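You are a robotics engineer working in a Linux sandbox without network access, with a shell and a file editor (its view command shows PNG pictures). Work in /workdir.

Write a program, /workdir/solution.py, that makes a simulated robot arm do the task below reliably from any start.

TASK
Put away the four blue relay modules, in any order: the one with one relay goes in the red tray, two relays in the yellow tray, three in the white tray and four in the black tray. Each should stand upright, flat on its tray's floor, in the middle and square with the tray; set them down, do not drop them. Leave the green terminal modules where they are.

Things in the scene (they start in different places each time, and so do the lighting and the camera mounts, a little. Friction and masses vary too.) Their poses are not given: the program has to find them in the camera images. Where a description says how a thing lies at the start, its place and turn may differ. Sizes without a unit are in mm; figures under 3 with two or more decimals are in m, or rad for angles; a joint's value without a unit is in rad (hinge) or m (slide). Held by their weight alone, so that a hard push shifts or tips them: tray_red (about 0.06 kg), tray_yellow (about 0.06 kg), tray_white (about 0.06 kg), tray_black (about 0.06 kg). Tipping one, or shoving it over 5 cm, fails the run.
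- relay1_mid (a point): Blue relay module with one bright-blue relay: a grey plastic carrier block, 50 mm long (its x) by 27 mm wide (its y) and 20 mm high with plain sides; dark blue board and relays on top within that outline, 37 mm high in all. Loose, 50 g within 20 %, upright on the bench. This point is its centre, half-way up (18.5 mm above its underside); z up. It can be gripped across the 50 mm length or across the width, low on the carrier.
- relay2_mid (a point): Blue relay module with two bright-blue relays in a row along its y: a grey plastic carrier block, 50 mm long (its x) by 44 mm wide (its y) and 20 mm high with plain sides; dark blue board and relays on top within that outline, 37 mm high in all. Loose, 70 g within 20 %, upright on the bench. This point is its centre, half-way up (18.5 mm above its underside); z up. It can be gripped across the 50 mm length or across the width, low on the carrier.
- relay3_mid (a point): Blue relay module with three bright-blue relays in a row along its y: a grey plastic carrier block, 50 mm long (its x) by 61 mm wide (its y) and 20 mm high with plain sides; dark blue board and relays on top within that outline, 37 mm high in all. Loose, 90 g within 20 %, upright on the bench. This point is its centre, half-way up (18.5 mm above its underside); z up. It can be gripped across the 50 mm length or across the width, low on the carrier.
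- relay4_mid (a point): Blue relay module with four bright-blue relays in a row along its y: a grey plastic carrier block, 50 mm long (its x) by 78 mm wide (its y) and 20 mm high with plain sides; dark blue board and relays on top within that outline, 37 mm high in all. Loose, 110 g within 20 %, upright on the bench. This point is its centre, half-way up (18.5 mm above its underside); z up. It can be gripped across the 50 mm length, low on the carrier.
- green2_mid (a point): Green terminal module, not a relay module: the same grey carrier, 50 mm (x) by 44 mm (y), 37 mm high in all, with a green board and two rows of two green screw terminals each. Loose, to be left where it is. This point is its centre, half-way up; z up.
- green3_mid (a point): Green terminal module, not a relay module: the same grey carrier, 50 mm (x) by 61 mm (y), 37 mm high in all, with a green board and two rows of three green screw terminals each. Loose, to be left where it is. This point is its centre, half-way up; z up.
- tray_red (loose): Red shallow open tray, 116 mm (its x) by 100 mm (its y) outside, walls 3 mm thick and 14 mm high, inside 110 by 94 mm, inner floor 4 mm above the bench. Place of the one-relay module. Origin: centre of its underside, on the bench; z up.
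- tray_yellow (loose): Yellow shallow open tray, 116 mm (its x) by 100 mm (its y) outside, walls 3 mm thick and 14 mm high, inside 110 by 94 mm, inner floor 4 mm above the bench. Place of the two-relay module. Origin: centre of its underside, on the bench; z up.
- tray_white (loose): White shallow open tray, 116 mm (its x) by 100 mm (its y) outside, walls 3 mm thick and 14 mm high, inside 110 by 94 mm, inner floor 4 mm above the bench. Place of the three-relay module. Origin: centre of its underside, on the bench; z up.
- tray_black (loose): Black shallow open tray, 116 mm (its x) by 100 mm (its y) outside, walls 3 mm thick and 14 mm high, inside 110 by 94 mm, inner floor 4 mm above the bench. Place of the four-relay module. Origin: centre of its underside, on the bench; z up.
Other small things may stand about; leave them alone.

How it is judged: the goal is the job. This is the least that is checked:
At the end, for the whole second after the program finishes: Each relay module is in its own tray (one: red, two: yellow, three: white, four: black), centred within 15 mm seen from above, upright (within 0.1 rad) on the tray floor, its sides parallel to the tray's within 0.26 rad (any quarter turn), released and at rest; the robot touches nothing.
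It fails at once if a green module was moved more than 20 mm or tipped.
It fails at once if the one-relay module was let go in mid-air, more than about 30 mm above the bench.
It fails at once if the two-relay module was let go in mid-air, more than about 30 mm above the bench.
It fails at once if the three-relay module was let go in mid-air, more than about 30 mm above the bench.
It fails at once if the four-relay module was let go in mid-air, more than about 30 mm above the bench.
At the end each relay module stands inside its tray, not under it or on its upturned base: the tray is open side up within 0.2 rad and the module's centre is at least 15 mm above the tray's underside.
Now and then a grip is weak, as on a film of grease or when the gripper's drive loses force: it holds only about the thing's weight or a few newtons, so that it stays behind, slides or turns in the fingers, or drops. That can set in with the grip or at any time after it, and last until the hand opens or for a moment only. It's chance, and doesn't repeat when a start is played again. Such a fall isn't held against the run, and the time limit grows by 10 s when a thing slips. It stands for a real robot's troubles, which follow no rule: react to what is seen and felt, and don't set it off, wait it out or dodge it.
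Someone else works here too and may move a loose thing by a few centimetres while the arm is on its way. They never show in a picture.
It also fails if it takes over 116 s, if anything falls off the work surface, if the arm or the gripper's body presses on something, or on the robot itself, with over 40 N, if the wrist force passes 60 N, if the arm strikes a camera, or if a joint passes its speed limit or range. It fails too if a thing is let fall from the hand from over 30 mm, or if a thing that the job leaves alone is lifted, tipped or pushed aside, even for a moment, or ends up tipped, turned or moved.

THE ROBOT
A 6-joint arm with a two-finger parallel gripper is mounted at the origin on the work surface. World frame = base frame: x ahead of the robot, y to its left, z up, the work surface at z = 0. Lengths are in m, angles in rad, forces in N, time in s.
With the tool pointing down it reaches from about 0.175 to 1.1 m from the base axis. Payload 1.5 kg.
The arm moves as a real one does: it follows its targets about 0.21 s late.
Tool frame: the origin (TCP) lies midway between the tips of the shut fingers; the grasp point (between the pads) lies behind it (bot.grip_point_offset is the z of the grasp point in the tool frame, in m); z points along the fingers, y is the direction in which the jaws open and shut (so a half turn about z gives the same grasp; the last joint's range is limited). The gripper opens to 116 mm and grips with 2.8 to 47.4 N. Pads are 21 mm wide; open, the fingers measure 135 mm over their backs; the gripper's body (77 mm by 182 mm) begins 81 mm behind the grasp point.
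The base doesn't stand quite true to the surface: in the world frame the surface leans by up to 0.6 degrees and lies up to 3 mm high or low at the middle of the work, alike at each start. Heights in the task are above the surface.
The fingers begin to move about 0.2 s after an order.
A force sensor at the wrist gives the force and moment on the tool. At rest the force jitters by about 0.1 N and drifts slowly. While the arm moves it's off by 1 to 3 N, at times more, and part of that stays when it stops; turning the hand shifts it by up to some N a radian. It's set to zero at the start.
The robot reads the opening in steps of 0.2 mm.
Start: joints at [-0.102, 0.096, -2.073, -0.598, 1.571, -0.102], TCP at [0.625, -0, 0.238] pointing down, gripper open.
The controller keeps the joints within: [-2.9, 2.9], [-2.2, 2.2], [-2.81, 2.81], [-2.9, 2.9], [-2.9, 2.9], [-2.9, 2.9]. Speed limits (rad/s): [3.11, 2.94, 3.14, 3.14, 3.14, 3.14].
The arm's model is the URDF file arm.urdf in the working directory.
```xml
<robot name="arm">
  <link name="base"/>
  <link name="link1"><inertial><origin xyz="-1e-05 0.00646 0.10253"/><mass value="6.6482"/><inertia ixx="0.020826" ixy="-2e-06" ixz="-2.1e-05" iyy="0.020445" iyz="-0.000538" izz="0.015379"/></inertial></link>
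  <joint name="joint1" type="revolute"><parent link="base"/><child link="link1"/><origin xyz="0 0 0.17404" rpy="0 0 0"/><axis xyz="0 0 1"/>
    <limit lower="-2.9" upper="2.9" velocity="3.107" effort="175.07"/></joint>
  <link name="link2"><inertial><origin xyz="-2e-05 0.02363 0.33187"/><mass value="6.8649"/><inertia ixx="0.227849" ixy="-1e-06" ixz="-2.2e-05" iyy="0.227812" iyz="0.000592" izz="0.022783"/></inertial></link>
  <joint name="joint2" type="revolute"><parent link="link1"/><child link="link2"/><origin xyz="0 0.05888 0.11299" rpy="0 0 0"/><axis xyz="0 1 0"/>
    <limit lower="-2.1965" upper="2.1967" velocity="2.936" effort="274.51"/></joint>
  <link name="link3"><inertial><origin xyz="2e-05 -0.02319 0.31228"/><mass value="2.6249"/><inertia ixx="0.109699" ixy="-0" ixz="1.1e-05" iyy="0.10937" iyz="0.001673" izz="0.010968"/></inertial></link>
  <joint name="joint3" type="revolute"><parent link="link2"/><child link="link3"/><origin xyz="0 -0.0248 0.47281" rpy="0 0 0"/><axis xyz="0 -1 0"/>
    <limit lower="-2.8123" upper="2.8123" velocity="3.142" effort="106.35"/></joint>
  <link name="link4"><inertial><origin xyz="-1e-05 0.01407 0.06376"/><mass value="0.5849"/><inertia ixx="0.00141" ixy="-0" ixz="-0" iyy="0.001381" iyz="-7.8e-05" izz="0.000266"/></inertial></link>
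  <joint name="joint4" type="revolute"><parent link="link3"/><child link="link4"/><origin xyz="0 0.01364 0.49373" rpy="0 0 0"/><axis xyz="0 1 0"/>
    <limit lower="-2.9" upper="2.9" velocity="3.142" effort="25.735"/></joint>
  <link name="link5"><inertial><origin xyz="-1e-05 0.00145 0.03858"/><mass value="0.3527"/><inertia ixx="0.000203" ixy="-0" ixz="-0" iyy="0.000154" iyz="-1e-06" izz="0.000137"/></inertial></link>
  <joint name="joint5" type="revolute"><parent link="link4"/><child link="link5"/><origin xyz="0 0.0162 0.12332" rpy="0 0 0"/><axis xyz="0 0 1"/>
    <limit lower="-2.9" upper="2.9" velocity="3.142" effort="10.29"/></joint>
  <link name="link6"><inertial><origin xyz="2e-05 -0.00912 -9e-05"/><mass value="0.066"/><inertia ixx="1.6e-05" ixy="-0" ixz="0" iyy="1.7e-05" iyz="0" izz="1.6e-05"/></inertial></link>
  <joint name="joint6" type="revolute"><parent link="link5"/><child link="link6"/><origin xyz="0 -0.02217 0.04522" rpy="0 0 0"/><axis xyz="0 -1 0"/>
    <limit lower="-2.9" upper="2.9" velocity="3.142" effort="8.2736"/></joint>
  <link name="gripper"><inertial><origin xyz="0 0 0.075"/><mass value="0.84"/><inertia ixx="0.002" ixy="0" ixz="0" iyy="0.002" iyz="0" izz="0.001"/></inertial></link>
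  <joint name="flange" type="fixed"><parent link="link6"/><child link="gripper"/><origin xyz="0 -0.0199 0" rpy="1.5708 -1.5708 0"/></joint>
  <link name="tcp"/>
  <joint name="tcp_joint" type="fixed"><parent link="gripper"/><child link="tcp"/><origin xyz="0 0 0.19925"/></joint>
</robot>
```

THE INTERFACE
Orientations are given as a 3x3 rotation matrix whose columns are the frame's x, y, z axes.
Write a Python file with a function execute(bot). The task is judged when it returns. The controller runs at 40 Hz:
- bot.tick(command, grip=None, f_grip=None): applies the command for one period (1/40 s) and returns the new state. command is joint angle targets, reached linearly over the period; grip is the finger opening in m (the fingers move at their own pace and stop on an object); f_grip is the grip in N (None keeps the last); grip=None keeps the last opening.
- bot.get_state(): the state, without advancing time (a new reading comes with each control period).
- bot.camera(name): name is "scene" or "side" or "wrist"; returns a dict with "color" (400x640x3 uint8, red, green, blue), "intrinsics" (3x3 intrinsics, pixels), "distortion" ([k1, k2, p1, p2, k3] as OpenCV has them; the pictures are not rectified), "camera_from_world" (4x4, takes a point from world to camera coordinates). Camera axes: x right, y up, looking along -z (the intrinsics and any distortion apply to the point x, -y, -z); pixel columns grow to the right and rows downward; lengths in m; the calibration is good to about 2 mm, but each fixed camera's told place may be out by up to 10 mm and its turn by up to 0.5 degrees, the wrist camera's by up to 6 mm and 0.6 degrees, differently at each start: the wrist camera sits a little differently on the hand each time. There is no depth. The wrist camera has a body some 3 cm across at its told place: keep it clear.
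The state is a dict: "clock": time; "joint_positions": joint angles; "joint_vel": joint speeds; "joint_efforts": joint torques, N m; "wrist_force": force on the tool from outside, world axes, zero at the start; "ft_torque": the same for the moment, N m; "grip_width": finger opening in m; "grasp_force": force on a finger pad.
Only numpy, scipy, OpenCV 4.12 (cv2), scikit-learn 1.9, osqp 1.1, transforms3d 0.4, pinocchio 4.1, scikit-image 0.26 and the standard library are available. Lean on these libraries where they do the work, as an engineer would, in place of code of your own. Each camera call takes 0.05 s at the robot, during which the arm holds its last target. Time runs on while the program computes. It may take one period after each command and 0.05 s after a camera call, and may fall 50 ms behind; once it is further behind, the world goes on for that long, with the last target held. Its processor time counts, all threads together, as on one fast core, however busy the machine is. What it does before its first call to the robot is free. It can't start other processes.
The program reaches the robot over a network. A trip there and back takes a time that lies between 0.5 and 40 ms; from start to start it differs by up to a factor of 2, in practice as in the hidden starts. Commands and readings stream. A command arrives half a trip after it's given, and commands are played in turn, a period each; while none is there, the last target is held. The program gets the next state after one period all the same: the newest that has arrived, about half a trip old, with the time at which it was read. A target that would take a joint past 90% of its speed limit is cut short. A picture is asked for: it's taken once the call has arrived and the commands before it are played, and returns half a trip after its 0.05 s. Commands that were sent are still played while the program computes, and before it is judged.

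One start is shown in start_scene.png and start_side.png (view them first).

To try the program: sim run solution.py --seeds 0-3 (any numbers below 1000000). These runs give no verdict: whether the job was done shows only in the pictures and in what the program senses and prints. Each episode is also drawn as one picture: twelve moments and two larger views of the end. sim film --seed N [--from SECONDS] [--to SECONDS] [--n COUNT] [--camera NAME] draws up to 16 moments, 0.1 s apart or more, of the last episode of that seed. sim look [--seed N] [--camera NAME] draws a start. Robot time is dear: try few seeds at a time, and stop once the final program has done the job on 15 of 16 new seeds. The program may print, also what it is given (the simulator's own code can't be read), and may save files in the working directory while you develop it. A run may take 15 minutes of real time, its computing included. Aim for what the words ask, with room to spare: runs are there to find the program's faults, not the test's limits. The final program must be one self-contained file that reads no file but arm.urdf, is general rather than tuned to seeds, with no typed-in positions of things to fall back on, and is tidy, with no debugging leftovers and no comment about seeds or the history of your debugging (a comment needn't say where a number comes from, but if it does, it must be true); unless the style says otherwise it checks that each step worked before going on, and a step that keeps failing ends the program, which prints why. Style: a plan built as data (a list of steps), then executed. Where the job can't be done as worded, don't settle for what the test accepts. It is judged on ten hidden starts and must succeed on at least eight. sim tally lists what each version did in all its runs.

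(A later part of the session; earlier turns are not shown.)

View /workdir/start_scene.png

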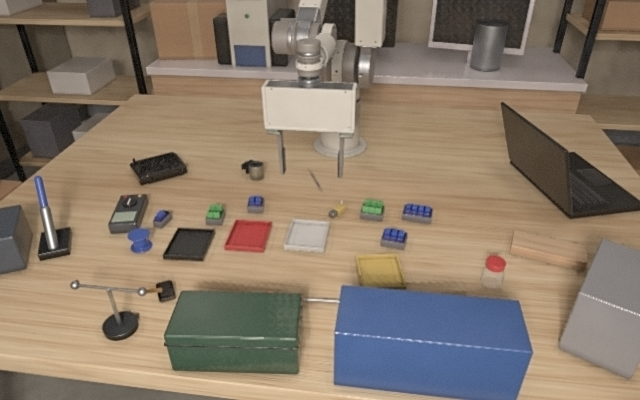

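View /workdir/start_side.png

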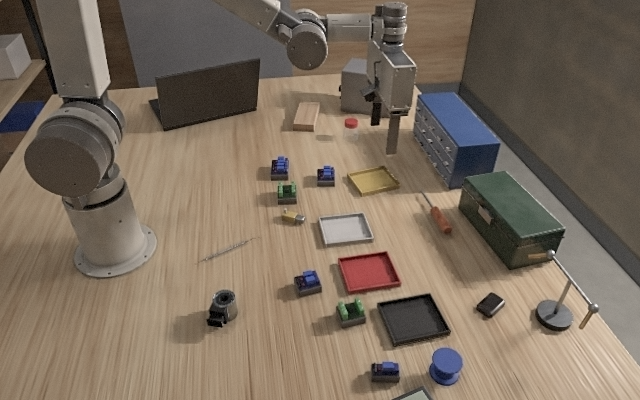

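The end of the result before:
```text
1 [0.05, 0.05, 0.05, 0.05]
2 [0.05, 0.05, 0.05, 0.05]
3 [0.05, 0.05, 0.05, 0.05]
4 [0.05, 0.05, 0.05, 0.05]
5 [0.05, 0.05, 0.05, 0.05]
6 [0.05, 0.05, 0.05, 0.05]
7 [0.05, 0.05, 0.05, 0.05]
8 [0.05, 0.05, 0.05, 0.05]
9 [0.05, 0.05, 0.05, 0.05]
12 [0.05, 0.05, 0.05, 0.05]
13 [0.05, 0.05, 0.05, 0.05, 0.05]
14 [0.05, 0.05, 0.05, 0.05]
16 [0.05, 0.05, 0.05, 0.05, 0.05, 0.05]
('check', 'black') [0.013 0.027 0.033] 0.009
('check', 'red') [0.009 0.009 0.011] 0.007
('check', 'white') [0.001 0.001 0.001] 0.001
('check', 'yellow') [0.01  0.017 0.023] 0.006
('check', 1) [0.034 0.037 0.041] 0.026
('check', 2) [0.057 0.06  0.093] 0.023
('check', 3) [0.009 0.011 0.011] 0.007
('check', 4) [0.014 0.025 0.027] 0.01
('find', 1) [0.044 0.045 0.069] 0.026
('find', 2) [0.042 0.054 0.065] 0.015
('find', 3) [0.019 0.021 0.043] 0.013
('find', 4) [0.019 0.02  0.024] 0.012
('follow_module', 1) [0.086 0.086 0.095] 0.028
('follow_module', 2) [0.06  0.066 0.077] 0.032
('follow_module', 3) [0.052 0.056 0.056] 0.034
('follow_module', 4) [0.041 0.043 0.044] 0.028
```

```bash
cd /workdir; sim run solution.py --seeds 2001-2008
```

```text
seed 2001: ran (57.29 s, 1.76 s of it while the program computed)
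  peaks (forces smoothed over 0.04 s; joint_speed as a share of its limit): {'wrist_N': 7.99, 'joint_speed': 0.57}
  printed:
    module 1 is 1.7 mm and 0.007 rad off in the red tray
    module 2 is 1.0 mm and 0.007 rad off in the yellow tray
    module 3 is 1.0 mm and 0.001 rad off in the white tray
    module 4 is 1.0 mm and 0.017 rad off in the black tray
    All four modules are in their trays after 55.8 s.
seed 2002: ran (59.16 s, 2.14 s of it while the program computed)
  peaks (forces smoothed over 0.04 s; joint_speed as a share of its limit): {'wrist_N': 8.45, 'joint_speed': 0.57}
  printed:
    module 1 is 0.8 mm and 0.013 rad off in the red tray
    module 2 is 1.0 mm and 0.007 rad off in the yellow tray
    module 3 is 0.8 mm and 0.003 rad off in the white tray
    module 4 is 1.9 mm and 0.014 rad off in the black tray
    All four modules are in their trays after 57.6 s.
seed 2003: ran (59.93 s, 2.21 s of it while the program computed)
  peaks (forces smoothed over 0.04 s; joint_speed as a share of its limit): {'wrist_N': 7.65, 'joint_speed': 0.62}
  printed:
    module 1 is 1.1 mm and 0.001 rad off in the red tray
    module 2 is 2.0 mm and 0.000 rad off in the yellow tray
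    module 3 is 1.0 mm and 0.001 rad off in the white tray
    module 4 is 1.3 mm and 0.022 rad off in the black tray
    All four modules are in their trays after 58.4 s.
seed 2004: ran (61.2 s, 1.66 s of it while the program computed)
  peaks (forces smoothed over 0.04 s; joint_speed as a share of its limit): {'wrist_N': 8.08, 'joint_speed': 0.56}; upsets: ['relay1 was moved 35 mm at 9.1 s']
  printed:
    module 1 has slid 4 mm and turned 0.20 rad in the fingers
    module 1 is 3.7 mm and 0.020 rad off in the red tray
    module 2 is 0.6 mm and 0.001 rad off in the yellow tray
    module 3 is 0.5 mm and 0.004 rad off in the white tray
    module 4 is 1.5 mm and 0.011 rad off in the black tray
    All four modules are in their trays after 59.6 s.
seed 2005: ran (62.62 s, 2.82 s of it while the program computed)
  peaks (forces smoothed over 0.04 s; joint_speed as a share of its limit): {'wrist_N': 7.08, 'joint_speed': 0.62}; upsets: ['relay1 was moved 27 mm at 9.9 s']
  printed:
    module 1 is 0.7 mm and 0.003 rad off in the red tray
    module 2 is 0.6 mm and 0.007 rad off in the yellow tray
    module 3 is 0.3 mm and 0.006 rad off in the white tray
    module 4 is 1.4 mm and 0.008 rad off in the black tray
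    module 3 is 0.3 mm and 0.005 rad off in the white tray
    All four modules are in their trays after 61.2 s.
seed 2006: ran (61.67 s, 2.16 s of it while the program computed)
  peaks (forces smoothed over 0.04 s; joint_speed as a share of its limit): {'wrist_N': 6.97, 'joint_speed': 0.6}; upsets: ['relay1 was moved 24 mm at 8.8 s']
  printed:
    module 1 is 2.4 mm and 0.007 rad off in the red tray
    module 2 is 0.8 mm and 0.006 rad off in the yellow tray
    module 3 is 1.0 mm and 0.004 rad off in the white tray
    module 4 is 1.6 mm and 0.004 rad off in the black tray
    All four modules are in their trays after 60.1 s.
seed 2007: ran (62.19 s, 2.79 s of it while the program computed)
  peaks (forces smoothed over 0.04 s; joint_speed as a share of its limit): {'wrist_N': 9.36, 'joint_speed': 0.56}; upsets: ['relay1 was moved 34 mm at 9.3 s']
  printed:
    module 1 is 1.5 mm and 0.009 rad off in the red tray
    module 2 has slid 5 mm and turned 0.05 rad in the fingers
    module 2 is 1.8 mm and 0.017 rad off in the yellow tray
    module 3 is 0.7 mm and 0.002 rad off in the white tray
    module 4 is 1.6 mm and 0.014 rad off in the black tray
    All four modules are in their trays after 60.6 s.
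seed 2008: ran (57.83 s, 2.0 s of it while the program computed)
  peaks (forces smoothed over 0.04 s; joint_speed as a share of its limit): {'wrist_N': 12.82, 'joint_speed': 0.6}
  printed:
    module 1 is 1.7 mm and 0.007 rad off in the red tray
    module 2 is 0.4 mm and 0.008 rad off in the yellow tray
    module 3 is 0.9 mm and 0.007 rad off in the white tray
    module 4 is 3.1 mm and 0.007 rad off in the black tray
    All four modules are in their trays after 56.3 s.
seed 2001 drawn, picture: /workdir/pics/film_28_2001.png
seed 2002 drawn, picture: /workdir/pics/film_28_2002.png
seed 2003 drawn, picture: /workdir/pics/film_28_2003.png
seed 2004 drawn, picture: /workdir/pics/film_28_2004.png
seed 2005 drawn, picture: /workdir/pics/film_28_2005.png
seed 2006 drawn, picture: /workdir/pics/film_28_2006.png
seed 2007 drawn, picture: /workdir/pics/film_28_2007.png
seed 2008 drawn, picture: /workdir/pics/film_28_2008.png
8 run
```

```bash
cd /workdir; sim run solution.py --seeds 2009-2016
```

```text
seed 2009: ran (57.5 s, 2.51 s of it while the program computed)
  peaks (forces smoothed over 0.04 s; joint_speed as a share of its limit): {'wrist_N': 7.41, 'joint_speed': 0.61}; upsets: ['relay1 was moved 31 mm at 9.1 s']
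  printed:
    module 1 is 1.3 mm and 0.006 rad off in the red tray
    module 2 is 1.2 mm and 0.005 rad off in the yellow tray
    module 3 is 1.2 mm and 0.000 rad off in the white tray
    module 4 is 2.6 mm and 0.002 rad off in the black tray
    All four modules are in their trays after 55.9 s.
seed 2010: ran (64.34 s, 2.45 s of it while the program computed)
  peaks (forces smoothed over 0.04 s; joint_speed as a share of its limit): {'wrist_N': 14.16, 'joint_speed': 0.61}
  printed:
    module 1 is 2.2 mm and 0.003 rad off in the red tray
    module 2 is 2.6 mm and 0.007 rad off in the yellow tray
    module 3 is 0.6 mm and 0.003 rad off in the white tray
    module 4 is 2.0 mm and 0.016 rad off in the black tray
    module 2 is 1.1 mm and 0.002 rad off in the yellow tray
    module 3 is 0.7 mm and 0.005 rad off in the white tray
    All four modules are in their trays after 63.0 s.
seed 2011: ran (57.87 s, 2.48 s of it while the program computed)
  peaks (forces smoothed over 0.04 s; joint_speed as a share of its limit): {'wrist_N': 9.09, 'joint_speed': 0.61}; upsets: ['relay1 was moved 30 mm at 9.1 s']
  printed:
    module 1 is 2.4 mm and 0.008 rad off in the red tray
    module 2 is 1.5 mm and 0.005 rad off in the yellow tray
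    module 3 is 1.3 mm and 0.003 rad off in the white tray
    module 4 is 2.1 mm and 0.013 rad off in the black tray
    All four modules are in their trays after 56.3 s.
seed 2012: ran (69.48 s, 3.02 s of it while the program computed)
  peaks (forces smoothed over 0.04 s; joint_speed as a share of its limit): {'wrist_N': 7.58, 'joint_speed': 0.61}
  printed:
    13.9 s, lift: module 1 slipped from the grip
    module 1 is 1.1 mm and 0.004 rad off in the red tray
    module 2 is 0.9 mm and 0.014 rad off in the yellow tray
    module 3 is 0.4 mm and 0.010 rad off in the white tray
    module 4 is 1.9 mm and 0.013 rad off in the black tray
    All four modules are in their trays after 68.0 s.
seed 2013: ran (62.58 s, 1.89 s of it while the program computed)
  peaks (forces smoothed over 0.04 s; joint_speed as a share of its limit): {'wrist_N': 9.11, 'joint_speed': 0.62}; upsets: ['relay1 was moved 24 mm at 9.6 s']
  printed:
    module 1 is 0.9 mm and 0.011 rad off in the red tray
    module 2 is 0.8 mm and 0.001 rad off in the yellow tray
    module 3 is 1.2 mm and 0.004 rad off in the white tray
    module 4 is 1.5 mm and 0.002 rad off in the black tray
    All four modules are in their trays after 61.0 s.
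seed 2014: ran (56.93 s, 2.52 s of it while the program computed)
  peaks (forces smoothed over 0.04 s; joint_speed as a share of its limit): {'wrist_N': 9.88, 'joint_speed': 0.57}; upsets: ['relay1 was moved 28 mm at 9.1 s']
  printed:
    module 1 is 0.7 mm and 0.004 rad off in the red tray
    module 2 is 0.7 mm and 0.010 rad off in the yellow tray
    module 3 is 0.6 mm and 0.000 rad off in the white tray
    module 4 is 1.8 mm and 0.004 rad off in the black tray
    All four modules are in their trays after 55.4 s.
seed 2015: ran (74.26 s, 3.01 s of it while the program computed)
  peaks (forces smoothed over 0.04 s; joint_speed as a share of its limit): {'wrist_N': 9.0, 'joint_speed': 0.61}; upsets: ['relay1 was moved 31 mm at 9.0 s']
  printed:
    module 1 is 1.1 mm and 0.000 rad off in the red tray
    module 2 is 0.9 mm and 0.006 rad off in the yellow tray
    module 3 is 0.9 mm and 0.007 rad off in the white tray
    50.7 s, lift: module 4 slipped from the grip
    module 4 is 2.5 mm and 0.011 rad off in the black tray
    module 1 is 1.0 mm and 0.005 rad off in the red tray
    module 2 is 0.8 mm and 0.004 rad off in the yellow tray
    All four modules are in their trays after 72.8 s.
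seed 2016: ran (63.02 s, 1.92 s of it while the program computed)
  peaks (forces smoothed over 0.04 s; joint_speed as a share of its limit): {'wrist_N': 10.5, 'joint_speed': 0.6}; upsets: ['relay1 was moved 34 mm at 9.0 s']
  printed:
    module 1 is 1.3 mm and 0.013 rad off in the red tray
    module 2 is 1.2 mm and 0.004 rad off in the yellow tray
    module 3 is 1.5 mm and 0.004 rad off in the white tray
    module 4 is 2.5 mm and 0.013 rad off in the black tray
    module 4 is 2.3 mm and 0.014 rad off in the black tray
    All four modules are in their trays after 61.6 s.
seed 2009 drawn, picture: /workdir/pics/film_36_2009.png
seed 2010 drawn, picture: /workdir/pics/film_36_2010.png
seed 2011 drawn, picture: /workdir/pics/film_36_2011.png
seed 2012 drawn, picture: /workdir/pics/film_36_2012.png
seed 2013 drawn, picture: /workdir/pics/film_36_2013.png
seed 2014 drawn, picture: /workdir/pics/film_36_2014.png
seed 2015 drawn, picture: /workdir/pics/film_36_2015.png
seed 2016 drawn, picture: /workdir/pics/film_36_2016.png
8 run
```

```bash
cd /workdir; python -c "
import cv2,glob,numpy as np
F=sorted(glob.glob('pics/film_28_2*.png')+glob.glob('pics/film_36_2*.png'),key=lambda f:f[-8:]);A=[];B=[]
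for f in F:
    im=cv2.imread(f);t=cv2.resize(im[675:,600:][100:450,150:560],(480,410),interpolation=cv2.INTER_CUBIC);cv2.putText(t,f[-8:-4],(5,22),0,.8,(255,255,255),2);A.append(t)
    B.append(cv2.resize(im[675:1075,:600],(480,320)))
g=lambda I:np.vstack([np.hstack(I[i:i+4]) for i in range(0,16,4)])
cv2.imwrite('m0.png',g(A));cv2.imwrite('m1.png',g(B))"; sim tally; grep -n -i -E "seed|debug|pickle|open\(" solution.py
```

View /workdir/m0.png

View /workdir/m1.png

```text
versions 1-1: 1 runs
version 2, probe.py: 2 runs, on seeds 1,3; peak wrist force 2 N, highest fall 0 mm, largest shift of a thing to be left alone 0 mm
version 3, dev.py: 1 runs, on seeds 1; peak wrist force 14 N, highest fall 0 mm, largest shift of a thing to be left alone 0 mm
version 4, dev.py: 3 runs, on seeds 1-3; peak wrist force 12 N, highest fall 0 mm, largest shift of a thing to be left alone 0 mm
version 5, dev.py: 6 runs, on seeds 4-9; peak wrist force 13 N, highest fall 0 mm, largest shift of a thing to be left alone 0 mm
version 6, s1.py: 1 runs, on seeds 7; peak wrist force 60 N, highest fall 0 mm, largest shift of a thing to be left alone 0 mm
version 7, s2.py: 1 runs, on seeds 5; peak wrist force 8 N, highest fall 2 mm, largest shift of a thing to be left alone 0 mm
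version 8, s1.py: 1 runs, on seeds 7; peak wrist force 8 N, highest fall 0 mm, largest shift of a thing to be left alone 0 mm
version 9, s2.py: 1 runs, on seeds 5; peak wrist force 8 N, highest fall 1 mm, largest shift of a thing to be left alone 0 mm
version 10, s3.py: 1 runs, on seeds 8; peak wrist force 11 N, highest fall 1 mm, largest shift of a thing to be left alone 0 mm
version 11, s4.py: 1 runs, on seeds 4; peak wrist force 61 N, highest fall 13 mm, largest shift of a thing to be left alone 0 mm
version 12, s4.py: 1 runs, on seeds 4; peak wrist force 27 N, highest fall 12 mm, largest shift of a thing to be left alone 0 mm
version 13, solution.py as it stands: 16 runs, on seeds 2001-2016; peak wrist force 14 N, highest fall 0 mm, largest shift of a thing to be left alone 0 mm
710:    def open(self, opening):
1081:        self.arm.open(self.arm.opening + 2 * RELEASE_GAP)
1174:        self.arm.open(self.grasp.opening)
1192:            self.arm.open(self.grasp.opening)
```

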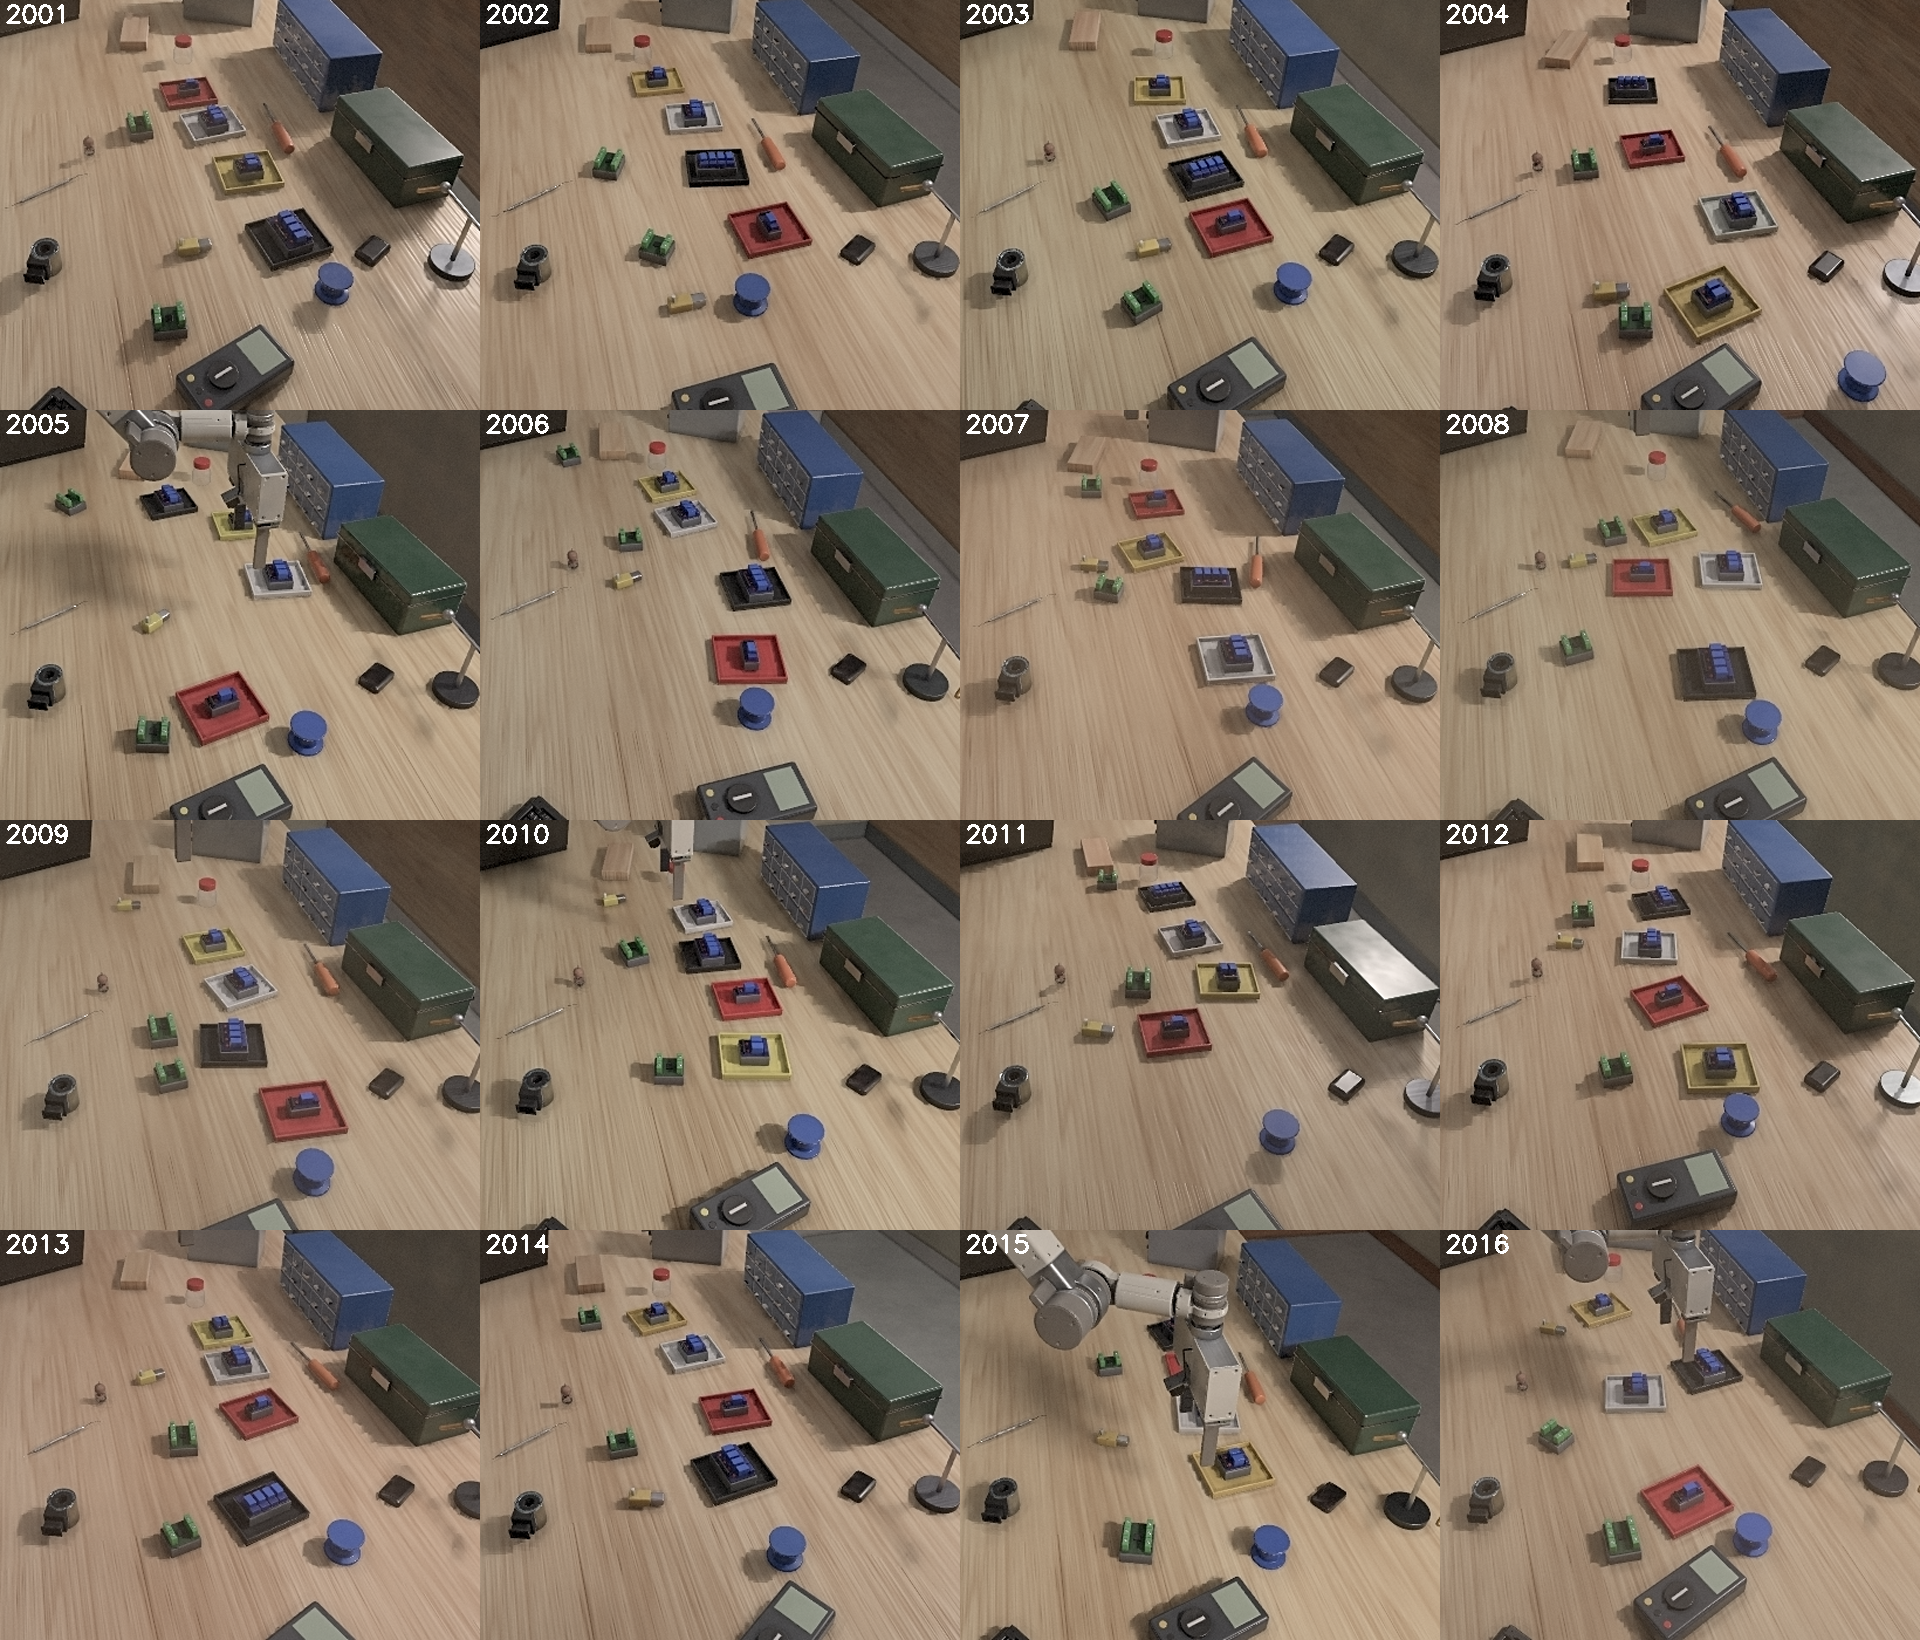

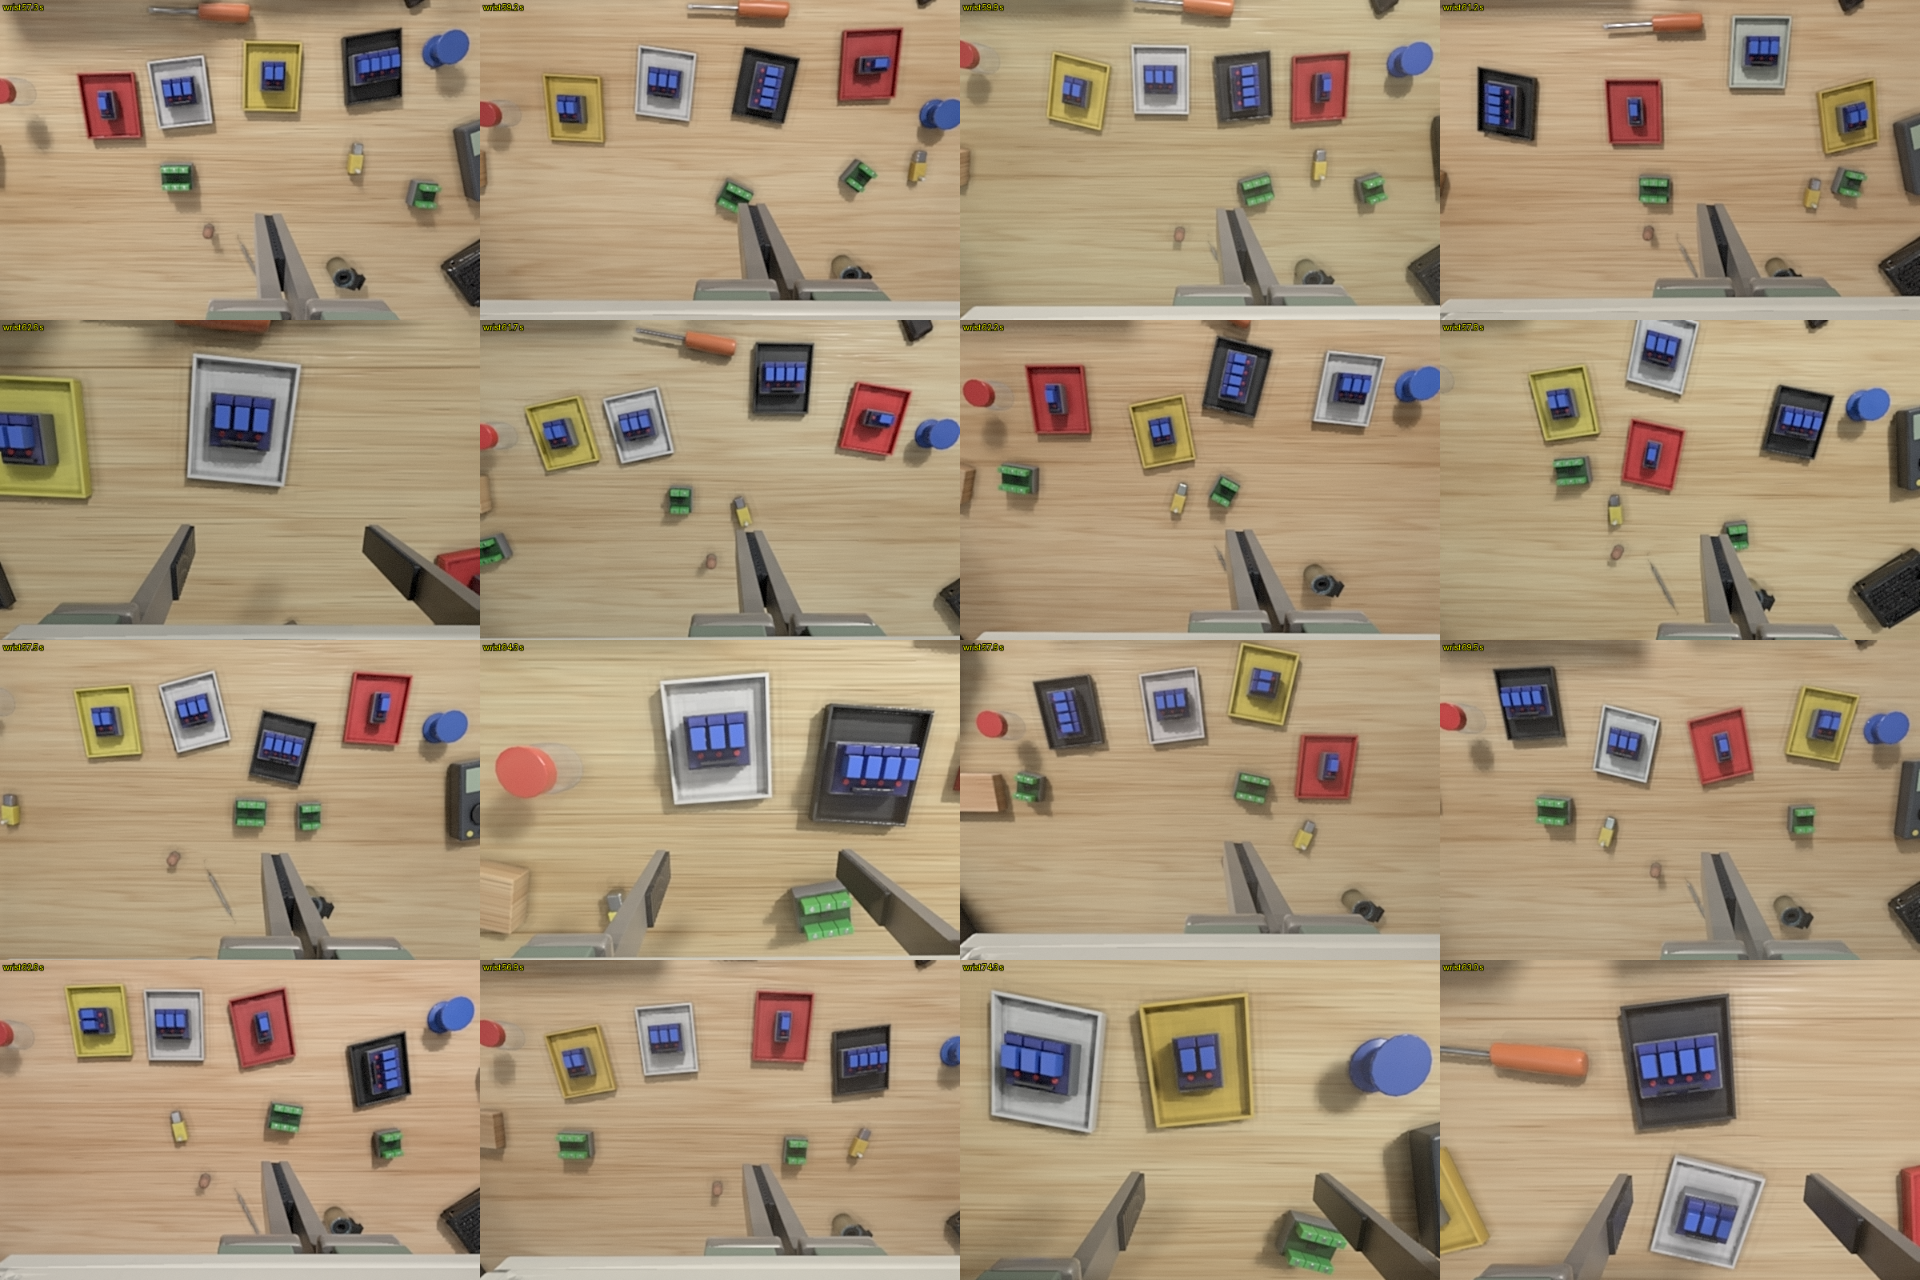

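```bash
cd /workdir; wc -l solution.py; python - <<'E'
import ast,collections,re
s=open('solution.py').read();t=ast.parse(s)
for b in [t]+[n for n in t.body if isinstance(n,ast.ClassDef)]:
    c=collections.Counter(n.name for n in b.body if isinstance(n,(ast.FunctionDef,ast.ClassDef)));print([k for k,v in c.items() if v>1],end='')
names={n.name for n in ast.walk(t) if isinstance(n,ast.FunctionDef)}|{n.id for n in ast.walk(t) if isinstance(n,ast.Name) and n.id.isupper()}
print([n for n in names if len(re.findall(r'\b%s\b'%n,s))<2])
E
rm -rf data dev.py devtail.py drop.py sab.py s[1-4].py t[0-9]*.py an.py ed.py probe.py m*.png l.txt o2.txt __pycache__; ls
```

```text
1304 solution.py
[][][][][][][][][][][][]['__post_init__']
arm.urdf
pics
solution.py
start_scene.png
start_side.png
```

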